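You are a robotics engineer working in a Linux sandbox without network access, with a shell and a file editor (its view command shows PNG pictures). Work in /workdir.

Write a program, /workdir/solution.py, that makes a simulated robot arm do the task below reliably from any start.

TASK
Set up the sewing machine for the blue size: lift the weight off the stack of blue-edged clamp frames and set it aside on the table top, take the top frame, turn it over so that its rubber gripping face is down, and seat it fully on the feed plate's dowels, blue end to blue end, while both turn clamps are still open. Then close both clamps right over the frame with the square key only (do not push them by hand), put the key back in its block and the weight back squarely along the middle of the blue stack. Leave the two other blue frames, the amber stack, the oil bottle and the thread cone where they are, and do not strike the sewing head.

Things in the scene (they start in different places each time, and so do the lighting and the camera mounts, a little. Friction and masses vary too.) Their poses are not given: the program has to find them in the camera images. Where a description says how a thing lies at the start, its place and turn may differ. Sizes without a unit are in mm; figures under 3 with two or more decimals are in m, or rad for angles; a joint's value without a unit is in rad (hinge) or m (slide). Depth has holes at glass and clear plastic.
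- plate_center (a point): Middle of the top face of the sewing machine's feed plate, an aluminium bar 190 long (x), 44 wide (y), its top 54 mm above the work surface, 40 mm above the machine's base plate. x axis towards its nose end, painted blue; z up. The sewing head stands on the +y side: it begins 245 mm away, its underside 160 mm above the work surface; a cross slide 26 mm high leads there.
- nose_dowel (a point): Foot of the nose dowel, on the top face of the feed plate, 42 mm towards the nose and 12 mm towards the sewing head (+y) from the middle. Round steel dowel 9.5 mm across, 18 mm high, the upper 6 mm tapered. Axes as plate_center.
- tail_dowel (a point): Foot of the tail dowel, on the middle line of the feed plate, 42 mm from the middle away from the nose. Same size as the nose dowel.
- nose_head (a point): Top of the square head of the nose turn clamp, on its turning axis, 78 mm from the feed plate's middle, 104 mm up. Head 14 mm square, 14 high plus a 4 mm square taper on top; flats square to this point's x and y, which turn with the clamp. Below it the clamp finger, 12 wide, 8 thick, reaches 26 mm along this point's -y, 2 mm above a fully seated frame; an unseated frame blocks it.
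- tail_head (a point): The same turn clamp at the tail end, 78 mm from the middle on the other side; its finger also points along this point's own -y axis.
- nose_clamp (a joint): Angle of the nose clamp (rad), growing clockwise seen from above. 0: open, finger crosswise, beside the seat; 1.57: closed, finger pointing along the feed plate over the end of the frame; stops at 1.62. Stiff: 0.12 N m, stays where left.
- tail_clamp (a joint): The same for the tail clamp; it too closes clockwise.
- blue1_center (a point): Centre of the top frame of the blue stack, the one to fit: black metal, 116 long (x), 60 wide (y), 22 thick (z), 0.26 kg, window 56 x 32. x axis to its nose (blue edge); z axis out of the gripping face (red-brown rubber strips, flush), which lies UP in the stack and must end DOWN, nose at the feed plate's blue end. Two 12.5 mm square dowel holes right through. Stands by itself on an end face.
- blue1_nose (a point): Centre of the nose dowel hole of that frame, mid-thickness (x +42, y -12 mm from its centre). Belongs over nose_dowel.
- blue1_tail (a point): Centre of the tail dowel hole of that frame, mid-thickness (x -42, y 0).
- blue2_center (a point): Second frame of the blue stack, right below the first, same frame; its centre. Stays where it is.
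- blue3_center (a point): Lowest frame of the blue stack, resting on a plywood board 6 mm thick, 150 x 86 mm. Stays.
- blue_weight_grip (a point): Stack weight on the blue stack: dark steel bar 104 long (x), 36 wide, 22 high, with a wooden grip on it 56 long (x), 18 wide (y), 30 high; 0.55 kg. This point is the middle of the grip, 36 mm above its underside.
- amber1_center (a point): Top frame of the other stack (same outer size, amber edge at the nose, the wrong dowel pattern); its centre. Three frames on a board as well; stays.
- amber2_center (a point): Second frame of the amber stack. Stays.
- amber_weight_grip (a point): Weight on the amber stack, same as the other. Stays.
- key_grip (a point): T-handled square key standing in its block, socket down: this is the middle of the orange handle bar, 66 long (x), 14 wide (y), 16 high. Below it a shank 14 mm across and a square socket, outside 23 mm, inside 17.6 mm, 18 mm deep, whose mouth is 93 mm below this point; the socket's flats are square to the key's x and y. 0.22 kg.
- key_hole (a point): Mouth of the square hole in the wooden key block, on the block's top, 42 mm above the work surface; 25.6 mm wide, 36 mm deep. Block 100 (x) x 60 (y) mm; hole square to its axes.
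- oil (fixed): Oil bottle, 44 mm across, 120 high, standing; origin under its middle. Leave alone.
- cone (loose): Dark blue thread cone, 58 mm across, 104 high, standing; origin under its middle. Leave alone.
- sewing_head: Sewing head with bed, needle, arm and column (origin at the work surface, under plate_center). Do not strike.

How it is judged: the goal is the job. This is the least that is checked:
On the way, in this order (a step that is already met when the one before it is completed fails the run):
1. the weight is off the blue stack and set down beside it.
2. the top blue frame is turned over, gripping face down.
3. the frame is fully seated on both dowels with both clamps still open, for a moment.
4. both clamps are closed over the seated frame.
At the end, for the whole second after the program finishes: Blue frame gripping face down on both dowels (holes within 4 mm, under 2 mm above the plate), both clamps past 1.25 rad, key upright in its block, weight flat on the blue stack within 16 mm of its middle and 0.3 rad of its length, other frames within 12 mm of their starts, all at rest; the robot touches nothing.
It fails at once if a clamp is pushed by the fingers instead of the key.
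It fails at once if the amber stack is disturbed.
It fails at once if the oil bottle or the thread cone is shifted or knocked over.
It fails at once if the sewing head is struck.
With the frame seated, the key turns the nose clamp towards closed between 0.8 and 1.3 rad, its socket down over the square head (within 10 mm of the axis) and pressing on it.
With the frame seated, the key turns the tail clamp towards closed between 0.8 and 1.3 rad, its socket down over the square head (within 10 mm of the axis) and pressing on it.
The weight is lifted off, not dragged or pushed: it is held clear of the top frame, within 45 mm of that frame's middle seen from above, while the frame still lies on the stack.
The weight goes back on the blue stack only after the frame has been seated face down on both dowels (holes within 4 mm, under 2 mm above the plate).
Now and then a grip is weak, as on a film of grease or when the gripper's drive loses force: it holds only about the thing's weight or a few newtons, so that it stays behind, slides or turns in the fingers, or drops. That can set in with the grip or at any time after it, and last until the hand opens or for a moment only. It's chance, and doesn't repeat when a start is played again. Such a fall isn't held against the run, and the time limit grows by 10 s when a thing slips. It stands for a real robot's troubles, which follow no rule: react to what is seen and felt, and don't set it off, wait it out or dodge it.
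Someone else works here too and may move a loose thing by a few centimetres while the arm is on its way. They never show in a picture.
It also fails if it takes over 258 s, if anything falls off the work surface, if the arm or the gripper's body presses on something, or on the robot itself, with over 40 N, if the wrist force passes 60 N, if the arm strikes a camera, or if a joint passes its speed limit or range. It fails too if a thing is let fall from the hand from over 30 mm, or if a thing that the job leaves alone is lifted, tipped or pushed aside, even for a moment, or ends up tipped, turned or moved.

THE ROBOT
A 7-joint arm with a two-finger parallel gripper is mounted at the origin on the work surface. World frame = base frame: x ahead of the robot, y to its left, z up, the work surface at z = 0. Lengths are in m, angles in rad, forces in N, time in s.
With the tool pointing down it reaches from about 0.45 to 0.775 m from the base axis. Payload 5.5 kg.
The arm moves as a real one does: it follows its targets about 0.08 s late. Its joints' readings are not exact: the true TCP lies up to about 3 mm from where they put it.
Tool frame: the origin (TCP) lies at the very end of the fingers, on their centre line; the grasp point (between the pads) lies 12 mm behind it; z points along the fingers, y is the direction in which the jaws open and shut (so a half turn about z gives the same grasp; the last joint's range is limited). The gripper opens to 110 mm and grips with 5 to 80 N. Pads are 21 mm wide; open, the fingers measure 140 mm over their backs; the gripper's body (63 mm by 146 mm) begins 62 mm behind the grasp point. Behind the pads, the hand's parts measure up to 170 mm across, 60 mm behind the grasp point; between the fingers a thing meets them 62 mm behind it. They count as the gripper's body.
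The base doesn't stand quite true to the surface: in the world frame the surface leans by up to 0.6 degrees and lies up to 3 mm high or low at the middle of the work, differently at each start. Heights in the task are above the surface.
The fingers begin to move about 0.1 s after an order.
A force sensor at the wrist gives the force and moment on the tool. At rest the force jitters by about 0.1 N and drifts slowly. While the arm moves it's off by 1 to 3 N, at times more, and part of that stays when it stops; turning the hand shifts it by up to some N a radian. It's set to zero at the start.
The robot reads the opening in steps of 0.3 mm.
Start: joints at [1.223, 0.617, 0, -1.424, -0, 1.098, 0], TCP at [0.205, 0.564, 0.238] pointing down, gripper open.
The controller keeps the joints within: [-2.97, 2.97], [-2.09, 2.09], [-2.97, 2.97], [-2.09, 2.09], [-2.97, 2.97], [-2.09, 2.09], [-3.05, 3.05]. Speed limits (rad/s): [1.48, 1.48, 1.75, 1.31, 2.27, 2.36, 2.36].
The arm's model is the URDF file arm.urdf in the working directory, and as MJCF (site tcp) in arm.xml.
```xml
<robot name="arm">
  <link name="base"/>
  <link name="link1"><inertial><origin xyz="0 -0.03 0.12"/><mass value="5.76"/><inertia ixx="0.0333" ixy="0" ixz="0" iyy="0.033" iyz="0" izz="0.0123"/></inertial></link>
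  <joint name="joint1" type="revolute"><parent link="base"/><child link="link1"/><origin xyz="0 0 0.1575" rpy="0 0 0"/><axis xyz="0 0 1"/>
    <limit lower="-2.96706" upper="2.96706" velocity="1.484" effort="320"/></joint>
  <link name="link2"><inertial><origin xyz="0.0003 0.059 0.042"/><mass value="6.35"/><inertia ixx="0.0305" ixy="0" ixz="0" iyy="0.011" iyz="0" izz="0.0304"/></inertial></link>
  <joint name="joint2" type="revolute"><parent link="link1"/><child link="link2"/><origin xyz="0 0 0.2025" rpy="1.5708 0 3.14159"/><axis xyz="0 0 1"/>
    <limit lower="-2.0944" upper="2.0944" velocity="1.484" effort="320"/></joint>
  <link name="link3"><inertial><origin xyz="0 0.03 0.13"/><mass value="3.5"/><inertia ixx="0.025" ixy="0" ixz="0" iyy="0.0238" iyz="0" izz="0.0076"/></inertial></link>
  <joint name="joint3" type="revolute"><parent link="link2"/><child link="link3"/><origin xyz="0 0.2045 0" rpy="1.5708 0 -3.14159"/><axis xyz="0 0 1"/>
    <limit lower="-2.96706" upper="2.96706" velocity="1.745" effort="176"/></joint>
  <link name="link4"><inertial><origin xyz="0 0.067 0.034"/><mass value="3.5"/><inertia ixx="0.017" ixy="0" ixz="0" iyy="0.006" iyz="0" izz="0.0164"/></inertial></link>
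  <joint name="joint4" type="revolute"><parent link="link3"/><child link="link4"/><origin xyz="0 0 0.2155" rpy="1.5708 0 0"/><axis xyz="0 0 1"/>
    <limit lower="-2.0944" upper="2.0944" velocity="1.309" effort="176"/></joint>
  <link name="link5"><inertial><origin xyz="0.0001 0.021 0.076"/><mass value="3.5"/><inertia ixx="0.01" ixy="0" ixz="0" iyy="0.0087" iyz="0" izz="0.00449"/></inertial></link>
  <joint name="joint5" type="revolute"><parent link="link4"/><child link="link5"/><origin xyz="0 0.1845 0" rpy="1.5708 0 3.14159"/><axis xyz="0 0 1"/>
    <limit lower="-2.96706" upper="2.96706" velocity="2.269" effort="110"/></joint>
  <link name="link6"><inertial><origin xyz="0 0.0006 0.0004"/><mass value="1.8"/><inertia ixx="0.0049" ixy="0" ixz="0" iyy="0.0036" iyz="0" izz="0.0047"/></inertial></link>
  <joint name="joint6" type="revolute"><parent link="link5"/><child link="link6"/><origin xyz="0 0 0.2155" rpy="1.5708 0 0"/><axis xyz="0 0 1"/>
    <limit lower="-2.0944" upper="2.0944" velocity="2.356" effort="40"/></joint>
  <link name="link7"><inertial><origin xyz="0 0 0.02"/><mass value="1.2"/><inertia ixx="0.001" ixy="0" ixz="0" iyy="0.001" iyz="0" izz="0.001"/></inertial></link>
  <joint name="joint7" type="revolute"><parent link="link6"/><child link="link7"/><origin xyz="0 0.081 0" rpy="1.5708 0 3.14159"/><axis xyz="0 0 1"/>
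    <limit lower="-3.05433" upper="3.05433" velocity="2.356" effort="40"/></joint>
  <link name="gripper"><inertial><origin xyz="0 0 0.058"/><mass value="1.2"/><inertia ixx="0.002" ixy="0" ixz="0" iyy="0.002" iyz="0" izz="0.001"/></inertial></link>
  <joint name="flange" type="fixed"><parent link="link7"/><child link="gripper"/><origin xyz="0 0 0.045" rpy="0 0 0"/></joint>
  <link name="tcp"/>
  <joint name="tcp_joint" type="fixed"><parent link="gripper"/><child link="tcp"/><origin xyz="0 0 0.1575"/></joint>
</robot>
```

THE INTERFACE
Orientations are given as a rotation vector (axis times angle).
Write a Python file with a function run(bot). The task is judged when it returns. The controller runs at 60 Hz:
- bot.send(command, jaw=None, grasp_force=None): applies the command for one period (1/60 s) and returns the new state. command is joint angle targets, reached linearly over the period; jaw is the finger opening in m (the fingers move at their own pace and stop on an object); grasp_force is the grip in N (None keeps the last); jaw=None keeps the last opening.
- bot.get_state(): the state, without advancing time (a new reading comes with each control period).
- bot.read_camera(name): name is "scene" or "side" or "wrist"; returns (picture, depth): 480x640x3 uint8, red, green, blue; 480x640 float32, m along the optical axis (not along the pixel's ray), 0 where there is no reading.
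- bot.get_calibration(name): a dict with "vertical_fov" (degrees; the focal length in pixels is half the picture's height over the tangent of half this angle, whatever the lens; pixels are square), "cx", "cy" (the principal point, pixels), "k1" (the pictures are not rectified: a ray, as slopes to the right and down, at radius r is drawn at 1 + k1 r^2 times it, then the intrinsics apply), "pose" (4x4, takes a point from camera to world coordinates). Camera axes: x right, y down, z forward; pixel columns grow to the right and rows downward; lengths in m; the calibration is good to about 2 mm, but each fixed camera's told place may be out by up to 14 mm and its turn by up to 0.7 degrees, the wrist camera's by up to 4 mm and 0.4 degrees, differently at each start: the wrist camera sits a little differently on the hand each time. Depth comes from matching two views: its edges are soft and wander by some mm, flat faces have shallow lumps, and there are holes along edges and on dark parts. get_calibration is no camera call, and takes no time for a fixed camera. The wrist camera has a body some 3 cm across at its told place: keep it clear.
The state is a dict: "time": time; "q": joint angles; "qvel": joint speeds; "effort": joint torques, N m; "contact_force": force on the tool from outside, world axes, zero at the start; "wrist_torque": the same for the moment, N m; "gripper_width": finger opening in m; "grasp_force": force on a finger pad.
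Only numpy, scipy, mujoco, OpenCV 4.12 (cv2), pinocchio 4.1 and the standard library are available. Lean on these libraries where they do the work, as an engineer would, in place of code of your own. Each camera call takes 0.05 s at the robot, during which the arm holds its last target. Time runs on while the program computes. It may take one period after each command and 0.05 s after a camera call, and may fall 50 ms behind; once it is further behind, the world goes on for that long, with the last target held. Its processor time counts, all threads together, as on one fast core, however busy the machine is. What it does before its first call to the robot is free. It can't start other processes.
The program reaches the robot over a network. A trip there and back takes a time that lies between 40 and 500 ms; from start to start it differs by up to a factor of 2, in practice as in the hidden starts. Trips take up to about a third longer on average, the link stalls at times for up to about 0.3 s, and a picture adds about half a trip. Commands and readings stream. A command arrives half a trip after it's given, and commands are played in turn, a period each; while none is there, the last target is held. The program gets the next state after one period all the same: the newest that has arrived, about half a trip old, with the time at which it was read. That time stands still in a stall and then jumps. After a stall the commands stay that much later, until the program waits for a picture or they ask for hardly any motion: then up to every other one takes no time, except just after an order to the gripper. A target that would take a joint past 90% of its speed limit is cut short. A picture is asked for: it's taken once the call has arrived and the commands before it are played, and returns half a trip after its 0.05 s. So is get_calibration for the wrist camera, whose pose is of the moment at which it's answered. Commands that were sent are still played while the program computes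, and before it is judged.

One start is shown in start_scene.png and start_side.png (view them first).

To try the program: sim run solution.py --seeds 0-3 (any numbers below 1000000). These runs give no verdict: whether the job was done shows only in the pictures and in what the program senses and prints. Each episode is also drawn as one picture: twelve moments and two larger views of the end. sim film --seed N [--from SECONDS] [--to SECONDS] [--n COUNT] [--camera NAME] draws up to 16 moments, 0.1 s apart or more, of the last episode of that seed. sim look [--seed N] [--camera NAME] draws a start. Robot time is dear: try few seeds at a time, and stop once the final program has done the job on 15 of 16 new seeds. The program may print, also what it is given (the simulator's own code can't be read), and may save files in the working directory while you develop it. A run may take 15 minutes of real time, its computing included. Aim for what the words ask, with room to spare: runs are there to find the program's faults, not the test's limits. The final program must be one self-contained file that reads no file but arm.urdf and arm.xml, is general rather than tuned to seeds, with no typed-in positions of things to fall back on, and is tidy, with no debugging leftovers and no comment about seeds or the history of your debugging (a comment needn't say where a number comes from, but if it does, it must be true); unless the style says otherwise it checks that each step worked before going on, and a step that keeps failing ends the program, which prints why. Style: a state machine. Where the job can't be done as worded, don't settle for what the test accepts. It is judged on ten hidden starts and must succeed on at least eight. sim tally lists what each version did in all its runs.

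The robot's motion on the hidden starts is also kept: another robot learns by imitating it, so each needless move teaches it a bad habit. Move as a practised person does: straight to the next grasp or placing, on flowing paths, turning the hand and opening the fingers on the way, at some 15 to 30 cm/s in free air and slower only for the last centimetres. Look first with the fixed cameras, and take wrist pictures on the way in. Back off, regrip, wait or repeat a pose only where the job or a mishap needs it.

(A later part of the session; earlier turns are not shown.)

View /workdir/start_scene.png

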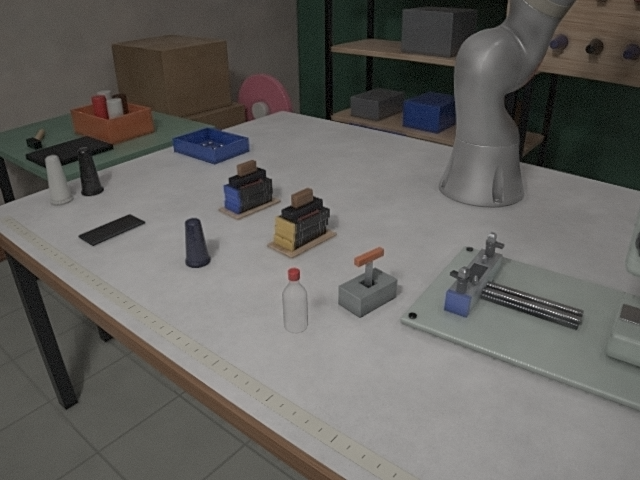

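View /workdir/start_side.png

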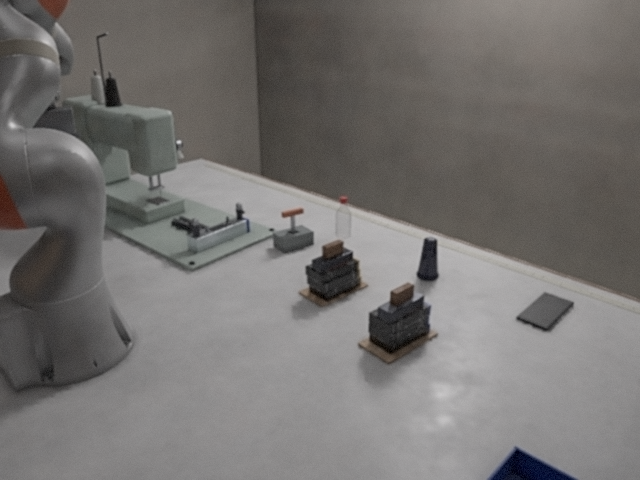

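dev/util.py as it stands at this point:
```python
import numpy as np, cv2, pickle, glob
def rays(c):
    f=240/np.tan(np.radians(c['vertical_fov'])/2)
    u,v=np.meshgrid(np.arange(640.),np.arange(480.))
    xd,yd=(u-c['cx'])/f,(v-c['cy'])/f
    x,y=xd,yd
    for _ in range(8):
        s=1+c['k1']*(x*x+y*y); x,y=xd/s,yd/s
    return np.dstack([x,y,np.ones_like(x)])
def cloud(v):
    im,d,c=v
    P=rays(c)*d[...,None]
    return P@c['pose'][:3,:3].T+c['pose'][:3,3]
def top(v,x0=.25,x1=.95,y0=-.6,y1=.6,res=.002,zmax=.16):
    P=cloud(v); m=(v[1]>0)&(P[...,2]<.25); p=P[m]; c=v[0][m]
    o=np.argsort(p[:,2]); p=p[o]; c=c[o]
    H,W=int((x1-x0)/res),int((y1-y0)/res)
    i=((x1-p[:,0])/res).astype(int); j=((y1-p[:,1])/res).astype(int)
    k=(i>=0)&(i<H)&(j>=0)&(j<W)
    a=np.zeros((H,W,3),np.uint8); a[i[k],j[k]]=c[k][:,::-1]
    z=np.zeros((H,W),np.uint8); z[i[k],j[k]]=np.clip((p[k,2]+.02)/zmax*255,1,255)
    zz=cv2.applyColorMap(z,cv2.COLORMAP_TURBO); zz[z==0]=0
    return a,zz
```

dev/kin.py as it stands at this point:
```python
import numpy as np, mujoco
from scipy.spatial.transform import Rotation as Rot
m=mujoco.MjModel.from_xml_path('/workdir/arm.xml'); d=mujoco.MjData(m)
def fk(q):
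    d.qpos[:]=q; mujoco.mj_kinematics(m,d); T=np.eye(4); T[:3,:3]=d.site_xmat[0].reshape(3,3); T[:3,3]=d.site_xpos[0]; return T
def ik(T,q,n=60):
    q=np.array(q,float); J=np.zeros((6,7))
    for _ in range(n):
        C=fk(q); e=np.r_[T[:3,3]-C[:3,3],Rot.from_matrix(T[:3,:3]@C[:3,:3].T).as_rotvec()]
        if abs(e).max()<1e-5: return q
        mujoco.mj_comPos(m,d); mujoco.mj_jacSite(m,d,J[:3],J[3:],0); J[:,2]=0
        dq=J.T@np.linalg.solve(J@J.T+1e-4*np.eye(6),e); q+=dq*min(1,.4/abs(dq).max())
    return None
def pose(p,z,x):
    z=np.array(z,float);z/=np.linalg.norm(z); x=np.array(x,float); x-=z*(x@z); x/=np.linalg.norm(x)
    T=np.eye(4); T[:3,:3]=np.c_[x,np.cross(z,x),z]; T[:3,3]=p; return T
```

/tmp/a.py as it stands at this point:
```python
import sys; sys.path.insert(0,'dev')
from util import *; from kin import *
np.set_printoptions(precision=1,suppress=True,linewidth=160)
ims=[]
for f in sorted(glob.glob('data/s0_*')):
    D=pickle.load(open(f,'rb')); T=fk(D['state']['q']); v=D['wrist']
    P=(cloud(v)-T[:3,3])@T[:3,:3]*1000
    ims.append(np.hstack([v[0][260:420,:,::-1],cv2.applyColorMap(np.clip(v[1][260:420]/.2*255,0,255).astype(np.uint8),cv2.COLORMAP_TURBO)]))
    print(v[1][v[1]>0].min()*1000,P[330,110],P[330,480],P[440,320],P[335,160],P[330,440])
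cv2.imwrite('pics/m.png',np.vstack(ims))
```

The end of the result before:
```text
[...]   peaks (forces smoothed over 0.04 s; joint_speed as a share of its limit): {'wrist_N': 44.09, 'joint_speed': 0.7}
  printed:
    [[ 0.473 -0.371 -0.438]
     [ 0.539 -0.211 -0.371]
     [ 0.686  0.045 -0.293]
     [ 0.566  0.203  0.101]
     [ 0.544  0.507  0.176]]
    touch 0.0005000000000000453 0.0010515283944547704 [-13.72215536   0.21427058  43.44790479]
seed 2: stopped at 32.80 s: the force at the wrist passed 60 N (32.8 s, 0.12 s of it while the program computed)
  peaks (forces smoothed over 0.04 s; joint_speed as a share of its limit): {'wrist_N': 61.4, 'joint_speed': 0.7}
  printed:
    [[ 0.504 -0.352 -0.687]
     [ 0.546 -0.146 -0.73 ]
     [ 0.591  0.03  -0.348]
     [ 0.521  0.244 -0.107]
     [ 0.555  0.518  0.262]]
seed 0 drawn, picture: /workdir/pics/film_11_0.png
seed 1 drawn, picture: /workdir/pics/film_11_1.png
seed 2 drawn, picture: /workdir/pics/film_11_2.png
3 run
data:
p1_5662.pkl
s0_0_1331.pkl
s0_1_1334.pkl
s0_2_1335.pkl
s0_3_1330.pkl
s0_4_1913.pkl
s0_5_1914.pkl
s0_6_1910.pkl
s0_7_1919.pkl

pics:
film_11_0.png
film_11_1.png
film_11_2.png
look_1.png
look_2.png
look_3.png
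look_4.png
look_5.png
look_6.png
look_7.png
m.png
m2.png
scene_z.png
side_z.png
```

```bash
cd /workdir; cat > /tmp/a.py <<'E'
import sys; sys.path.insert(0,'dev')
from util import *; from kin import *
np.set_printoptions(precision=2,suppress=True,linewidth=160)
D=pickle.load(open('data/p1_5662.pkl','rb'))
L=D['log']
i0=next(i for i in range(D['touch'],len(L)) if L[i][1]['contact_force'][2]>4)
for i in range(i0-16,i0+30,2):
    q,s=L[i]; print(i,round(s['time'],3),fk(q)[:3,3]*1000,fk(s['q'])[:3,3]*1000,s['contact_force'],s['wrist_torque'])
for n,im,d,c,s,q in D['views']: print(n,np.degrees(q).round(),(fk(s['q'])[:3,3]-fk(q)[:3,3])*1000,s['contact_force'],s['wrist_torque'],s['gripper_width'])
for i in range(0,D['touch'],25): print(i,L[i][1]['contact_force'],L[i][1]['wrist_torque'],round(L[i][1]['gripper_width'],4))
V=[v[1][...,::-1] for v in D['views'][1:10]]
cv2.imwrite('pics/m.png',np.vstack([np.hstack(V[i:i+3]) for i in (0,3,6)]))
E
python3 /tmp/a.py
```

View /workdir/pics/m.png

View /workdir/pics/film_11_1.png

```text
1743 31.975 [460.  -10.    1.4] [460.01 -10.     2.03] [-4.59  0.    0.23] [-0.01  0.02  0.02]
1745 32.017 [460.  -10.    1.3] [460.    -9.99   1.9 ] [-4.58 -0.05  0.17] [-0.01  0.03  0.02]
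1747 32.058 [460.  -10.    1.2] [459.99 -10.     1.77] [-4.51 -0.14  0.22] [-0.    0.02  0.03]
1749 32.083 [460.  -10.    1.1] [460.01 -10.     1.7 ] [-4.54 -0.09  0.12] [-0.    0.02  0.03]
1751 32.125 [460. -10.   1.] [460.    -9.99   1.58] [-4.5  -0.19  0.07] [-0.01  0.02  0.03]
1753 32.158 [460.  -10.    0.9] [459.99 -10.     1.48] [-4.62 -0.19  0.22] [-0.01  0.02  0.03]
1755 32.183 [460.  -10.    0.8] [460.01  -9.99   1.41] [-4.59 -0.11  0.2 ] [-0.    0.02  0.03]
1757 32.217 [460.  -10.    0.7] [459.99 -10.     1.3 ] [-4.7  -0.21  0.26] [-0.01  0.02  0.02]
1759 32.258 [460.  -10.    0.6] [460.01 -10.     1.18] [-5.52 -0.05  6.68] [-0.05  0.26  0.03]
1761 32.283 [460.  -10.    0.5] [460.   -10.     1.15] [-6.8   0.01 13.39] [-0.07  0.57  0.01]
1763 32.325 [460.  -10.    0.5] [460.01  -9.99   1.12] [-8.51  0.05 20.86] [-0.09  0.92  0.01]
1765 32.35 [460.  -10.    0.5] [460.01 -10.01   1.11] [-9.44  0.14 25.55] [-0.1   1.14  0.01]
1767 32.375 [460.  -10.    0.5] [460.   -10.01   1.09] [-10.36   0.27  30.12] [-0.09  1.34  0.02]
1769 32.425 [460.  -10.    0.5] [460.02  -9.99   1.06] [-12.45   0.28  39.54] [-0.1   1.78  0.02]
1771 32.45 [460.  -10.    0.5] [460.   -10.     1.04] [-13.21   0.27  42.67] [-0.09  1.92  0.02]
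1773 32.475 [460.  -10.    0.5] [460.03 -10.     1.05] [-13.45   0.23  43.56] [-0.09  1.98  0.02]
1775 32.517 [460.  -10.    0.5] [460.02  -9.99   1.05] [-13.7    0.29  43.62] [-0.08  2.01  0.02]
1777 32.542 [460.  -10.    0.5] [460.02  -9.99   1.05] [-13.62   0.32  43.6 ] [-0.09  2.01  0.02]
1779 32.583 [460.  -10.    0.5] [460.02 -10.     1.05] [-13.73   0.29  43.54] [-0.09  2.02  0.02]
1781 32.625 [460.  -10.    0.5] [460.02 -10.     1.05] [-13.7    0.27  43.37] [-0.09  2.01  0.02]
1783 32.65 [460.  -10.    0.5] [460.02 -10.01   1.05] [-13.67   0.25  43.36] [-0.09  2.02  0.02]
1785 32.683 [460.  -10.    0.5] [460.02 -10.     1.05] [-13.7    0.25  43.33] [-0.08  2.02  0.02]
1787 32.725 [460.  -10.    0.5] [460.01 -10.     1.05] [-13.7    0.27  43.38] [-0.08  2.02  0.02]
start [ 70.  35.  -0. -82.   0.  63.   0.] [0.   0.01 0.01] [0.04 0.06 0.02] [-0.   -0.01  0.  ] 0.11043999999999998
plate_v [ 20.  38.   0. -88.  -0.  54.  14.] [-0.02 -0.03 -0.04] [-4.31 -0.11  0.06] [-0.    0.02  0.02] 0.11043999999999998
key [  4.  51.   0. -65.  -0.  65.  21.] [ 0.   -0.02 -0.02] [-5.27  0.92  0.23] [0.   0.02 0.04] 0.11043999999999998
s1_out [-21.  37.   0. -88.  -0.  55.  -0.] [-0.   -0.02  0.01] [-5.47  1.05  0.02] [-0.    0.03  0.05] 0.04994899999999999
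s0_in [-38.  40.   0. -84.  -0.  57. 167.] [0. 0. 0.] [1.25 5.54 0.04] [ 0.01 -0.01  0.08] 0.04994899999999999
s0_tilt [-36.  62.   0. -51.  -5.  96. 170.] [-0.    0.   -0.04] [ 2.17  4.8  -1.32] [-0.26 -0.7   0.07] 0.090109
s1_in [-21.  35.   0. -88.  -0.  57. 172.] [-0.  0.  0.] [ 0.66  5.98 -0.04] [ 0.02 -0.    0.09] 0.059988999999999994
plate_side [  10.   59.    0.  -54.    2.   96. -172.] [-0.   -0.   -0.01] [ 1.04  6.74 -1.56] [ 0.16 -0.74  0.08] 0.059988999999999994
plate_tilt [  17.   64.    0.  -51.    6.   94. -170.] [-0.01  0.01 -0.01] [ 0.78  6.8  -1.39] [ 0.16 -0.74  0.08] 0.059988999999999994
plate_in [  20.   37.    0.  -82.   -0.   61. -166.] [-0.01  0.02  0.03] [-0.43  6.94 -0.14] [0.03 0.01 0.11] 0.014055999999999999
table [  -1.   45.    0. -111.   -0.   24.   -1.] [-0.05  0.01 -0.01] [-4.31 -0.29  0.16] [-0.    0.02  0.02] 0.014055999999999999
0 [0.01 0.03 0.  ] [ 0.01 -0.   -0.  ] 0.1104
25 [-1.39  0.9  -0.25] [ 0.05  0.07 -0.  ] 0.1104
50 [-2.    2.12 -0.99] [ 0.08  0.04 -0.  ] 0.1104
75 [-1.05 -0.15 -0.03] [-0.   -0.04 -0.02] 0.1104
100 [-2.22 -2.05 -0.06] [-0.09 -0.03  0.01] 0.1104
125 [-3.   -0.71 -0.03] [-0.02  0.01 -0.  ] 0.1104
150 [-4.68  0.8   0.95] [0.06 0.12 0.02] 0.1104
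175 [-2.32 -1.76 -2.  ] [-0.08 -0.11  0.01] 0.1104
200 [-6.61  1.26  0.53] [0.1  0.15 0.03] 0.1104
225 [-3.21 -0.01  0.96] [-0.04 -0.06  0.03] 0.1104
250 [-5.39  0.87  0.05] [-0.    0.03  0.04] 0.1104
275 [-4.7   2.99 -0.48] [ 0.11 -0.02  0.04] 0.0505
300 [-5.15  1.17  1.23] [-0.04 -0.01  0.04] 0.0499
325 [-6.55 -0.69  0.16] [-0.09  0.1   0.04] 0.0499
350 [-5.39  0.96 -0.03] [-0.01  0.02  0.05] 0.0499
375 [-5.69  0.73 -0.06] [0.01 0.02 0.05] 0.0499
400 [-6.44  2.51  0.25] [0.01 0.02 0.08] 0.0499
425 [-6.03  4.5  -0.38] [0.02 0.03 0.11] 0.0499
450 [-5.14  5.97 -1.04] [0.02 0.02 0.13] 0.0499
475 [-2.11  7.07  0.09] [0.02 0.   0.13] 0.0499
500 [0.36 6.07 0.43] [0.01 0.   0.09] 0.0499
525 [0.86 5.6  0.46] [ 0.01 -0.    0.08] 0.0499
550 [1.22 5.54 0.06] [ 0.02 -0.01  0.09] 0.0499
575 [0.57 6.11 0.69] [-0.01 -0.07  0.08] 0.0899
600 [ 1.81  4.43 -1.06] [-0.19 -0.5   0.07] 0.0901
625 [ 2.24  4.74 -1.41] [-0.25 -0.69  0.06] 0.0901
650 [ 1.27  3.19 -1.59] [-0.32 -0.64  0.11] 0.0602
675 [1.83 6.77 0.26] [-0.05 -0.37  0.08] 0.06
700 [ 0.34  7.18 -0.22] [ 0.1  -0.03  0.09] 0.06
725 [0.89 5.83 0.03] [ 0.02 -0.01  0.09] 0.06
750 [ 0.3   6.05 -0.35] [ 0.01 -0.01  0.09] 0.06
775 [-0.74  5.98  0.49] [0.02 0.   0.11] 0.06
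800 [-2.41  6.44  0.86] [0.02 0.   0.12] 0.06
825 [-5.58  5.49  0.27] [0.02 0.02 0.11] 0.06
850 [-5.98  4.04 -0.21] [0.03 0.03 0.08] 0.06
875 [-5.34  1.03  0.52] [0.01 0.03 0.05] 0.06
900 [-4.83  0.32 -0.1 ] [-0.    0.02  0.02] 0.06
925 [-4.31 -0.19 -0.08] [-0.01  0.02  0.02] 0.06
950 [-4.53  0.08  0.06] [-0.01  0.03  0.02] 0.06
975 [-3.81 -0.35  0.34] [-0.02 -0.01  0.01] 0.06
1000 [-2.48 -0.54  0.45] [-0.02 -0.14  0.  ] 0.06
1025 [-0.22 -0.79 -0.59] [-0.01 -0.32  0.  ] 0.06
1050 [ 2.21  2.11 -0.84] [ 0.04 -0.49  0.03] 0.06
1075 [ 2.01  5.09 -2.21] [ 0.11 -0.64  0.06] 0.06
1100 [ 2.11  6.93 -2.5 ] [ 0.15 -0.71  0.08] 0.06
1125 [ 0.95  6.55 -1.83] [ 0.16 -0.74  0.08] 0.06
1150 [ 1.01  5.11 -0.87] [ 0.07 -0.72  0.14] 0.06
1175 [ 0.22  7.57 -1.92] [ 0.23 -0.75  0.04] 0.06
1200 [ 0.86  6.74 -1.64] [ 0.16 -0.75  0.08] 0.0595
1225 [ 1.56  7.38 -0.94] [ 0.14 -0.58  0.1 ] 0.0141
1250 [-1.97  6.37  1.31] [ 0.04 -0.02  0.11] 0.0141
1275 [-0.3   7.09 -0.06] [ 0.03 -0.    0.11] 0.0141
1300 [ 0.03  7.09 -0.19] [ 0.05 -0.01  0.11] 0.0141
1325 [ 1.07  6.45 -0.46] [ 0.04 -0.02  0.09] 0.0141
1350 [2.04 3.3  0.7 ] [ 0.03 -0.02  0.05] 0.0141
1375 [ 0.58  0.72 -0.08] [-0.01 -0.02  0.01] 0.0141
1400 [-0.1  -1.04  0.67] [-0.02  0.   -0.  ] 0.0141
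1425 [-3.81 -0.35 -0.53] [-0.02  0.03  0.  ] 0.0141
1450 [-4.77 -0.61  0.3 ] [-0.02  0.03  0.02] 0.0141
1475 [-4.44 -0.08  0.11] [-0.01  0.02  0.03] 0.0141
1500 [-4.24 -0.41  1.05] [-0.   -0.01  0.02] 0.0141
1525 [-4.36  0.31 -2.09] [-0.    0.04  0.02] 0.0141
```

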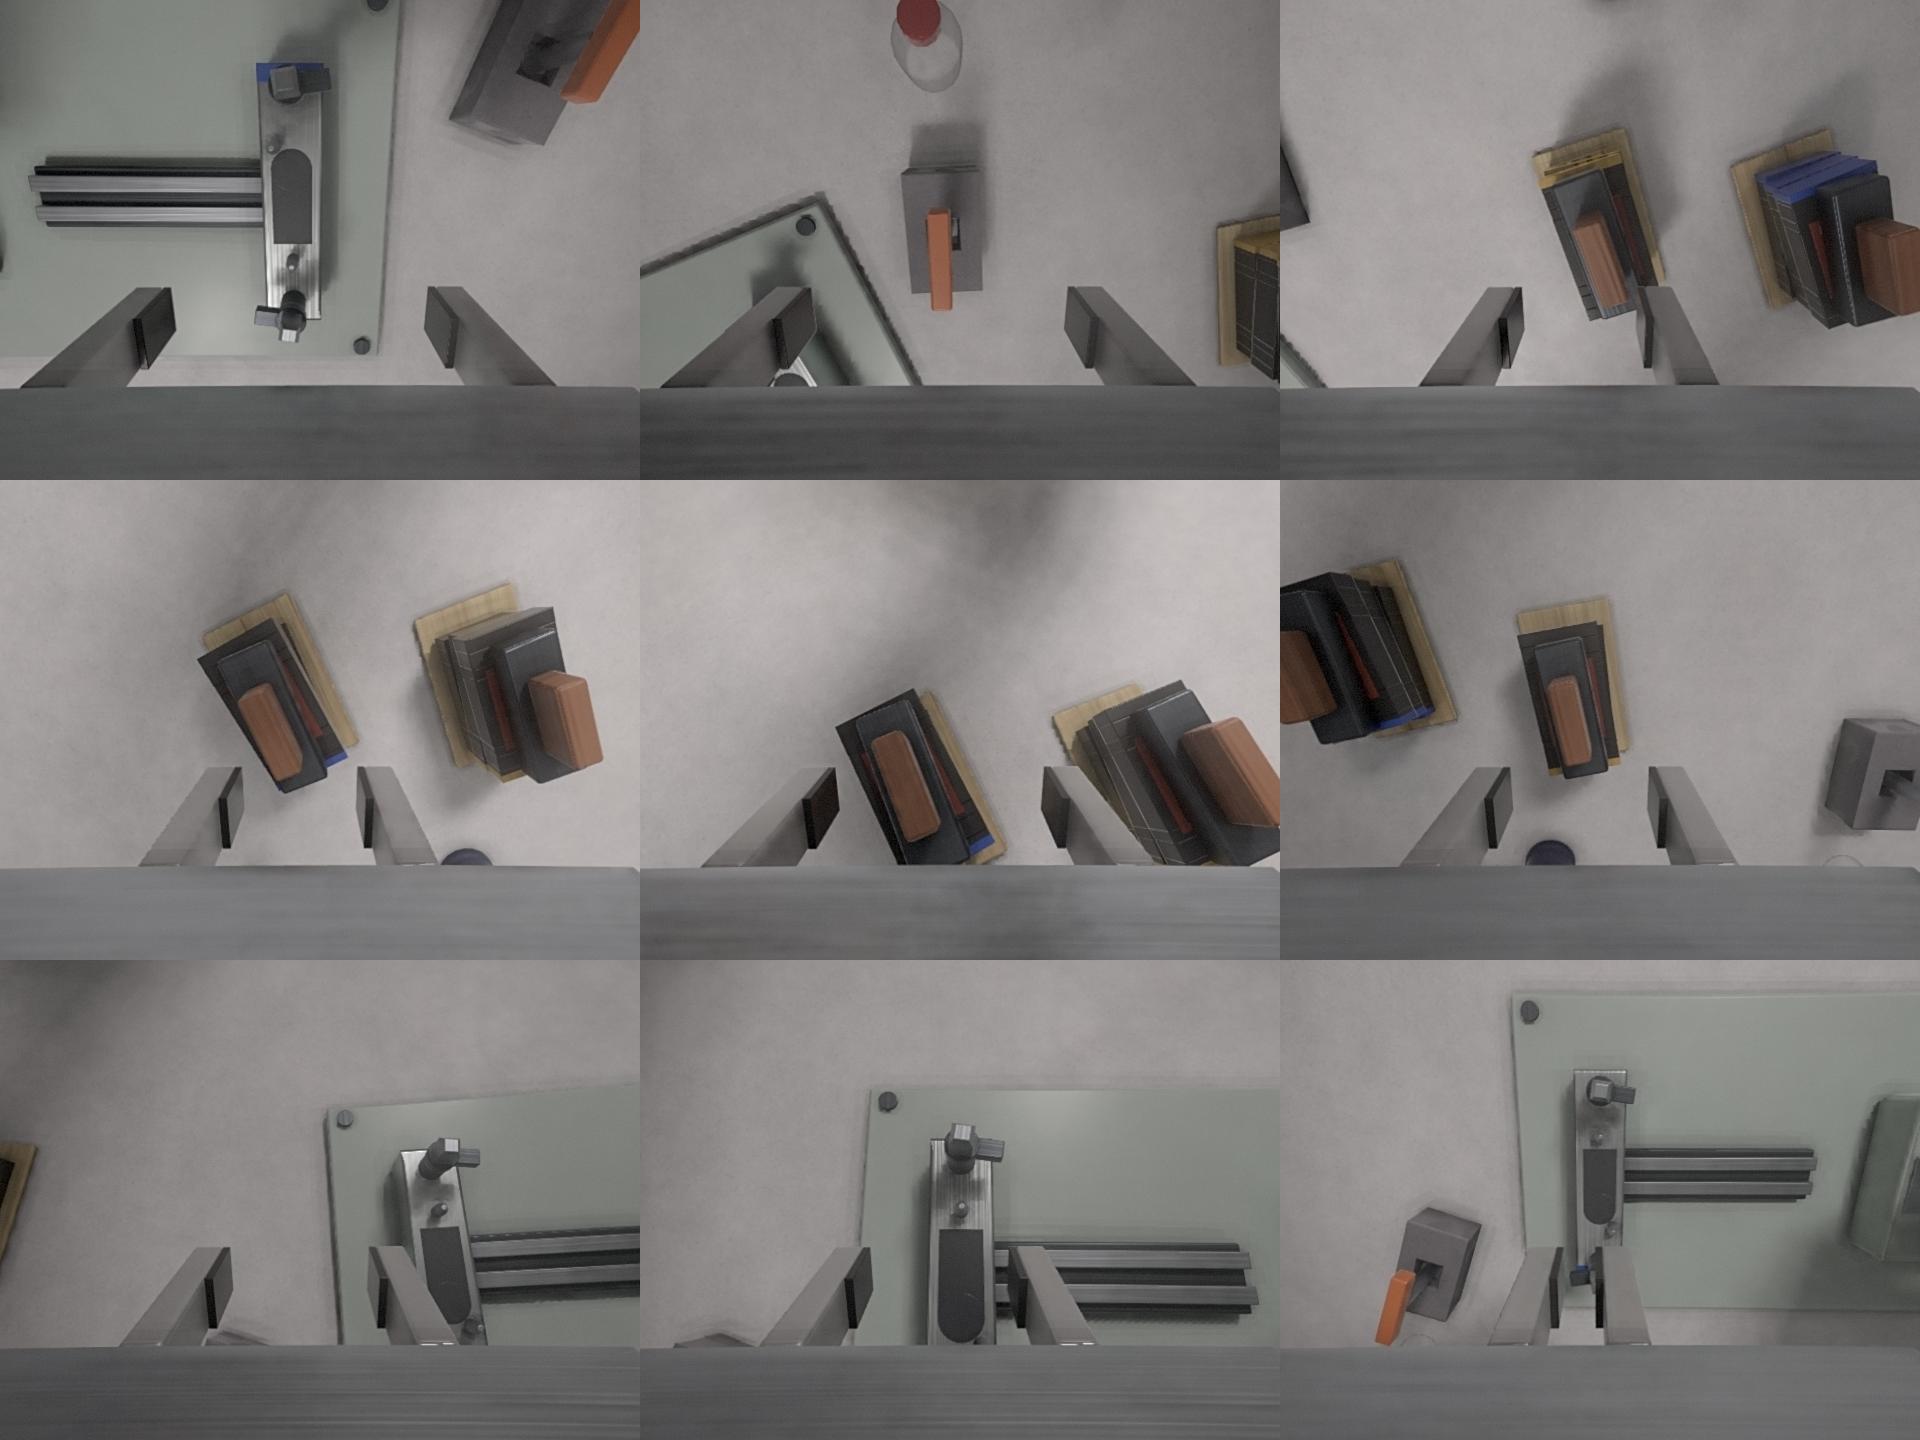

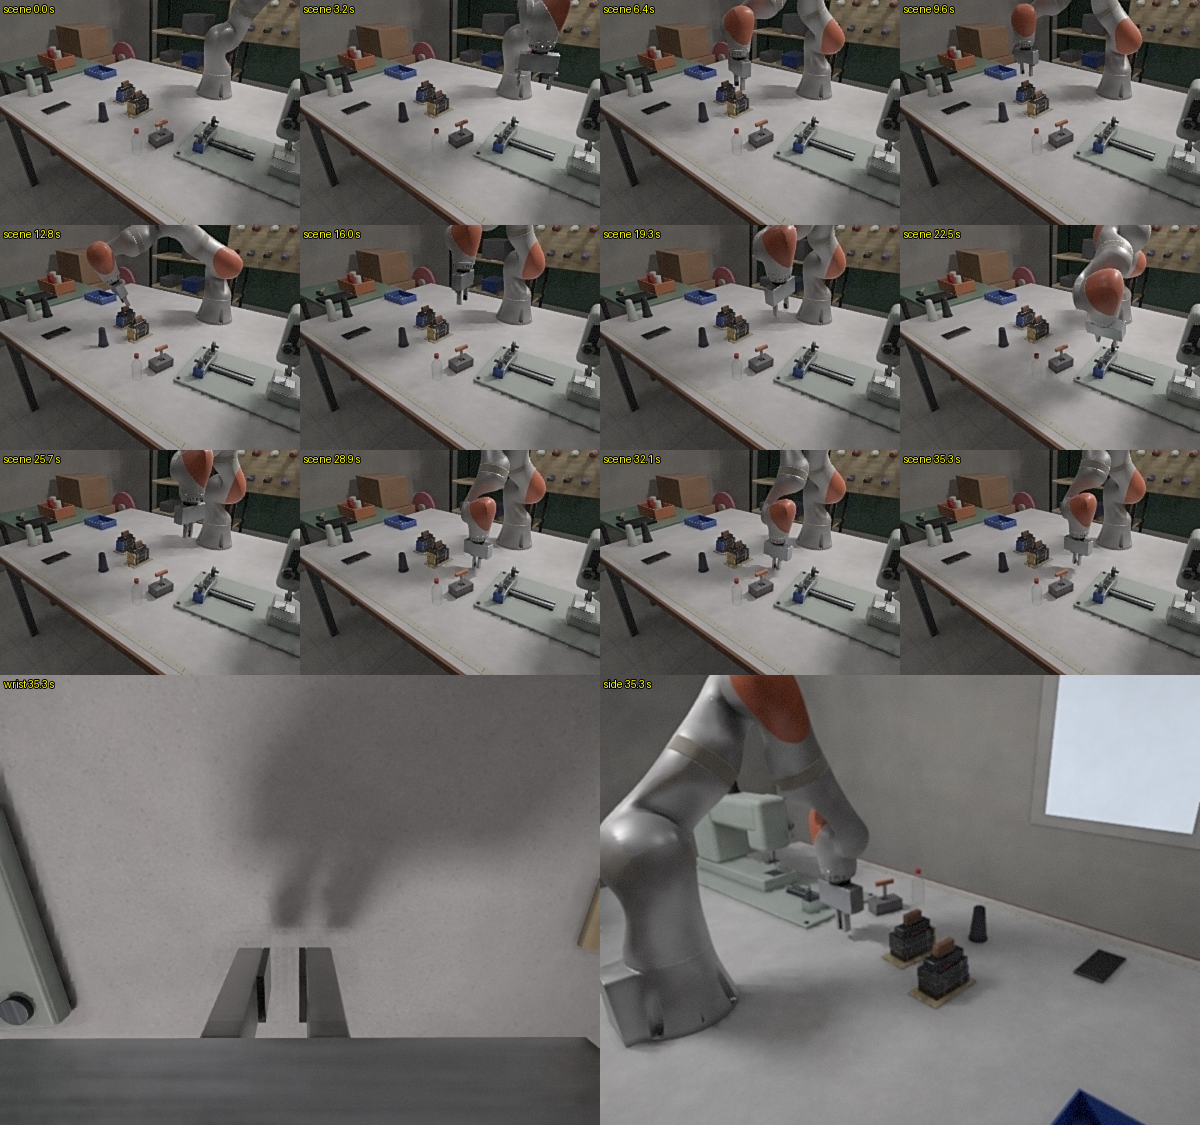

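```bash
cd /workdir; cat > /tmp/a.py <<'E'
import sys; sys.path.insert(0,'dev')
from util import *; from kin import *
D=pickle.load(open('data/p1_5662.pkl','rb'))
V={v[0]:v for v in D['views']}
def crop(n,x,y,w=160,h=200):
    im=V[n][1][y:y+h,x:x+w,::-1]; im=(255*(im/255.)**.75).astype(np.uint8); P=cloud(V[n][1:4])[y:y+h,x:x+w,2]
    z=cv2.applyColorMap(np.clip((P+.01)/.14*255,0,255).astype(np.uint8),cv2.COLORMAP_TURBO); z[V[n][2][y:y+h,x:x+w]==0]=0
    return cv2.resize(np.vstack([im,z]),None,fx=3,fy=3,interpolation=cv2.INTER_CUBIC)
cv2.imwrite('pics/m.png',np.hstack([crop('plate_v',210,50),crop('plate_tilt',250,140),crop('key',220,130),crop('s0_tilt',190,190)]))
cv2.imwrite('pics/m2.png',np.hstack([crop('plate_v',210,160),crop('plate_side',360,160),crop('s1_out',470,120),crop('start',70,220)]))
E
python3 /tmp/a.py
```

View /workdir/pics/m.png

View /workdir/pics/m2.png

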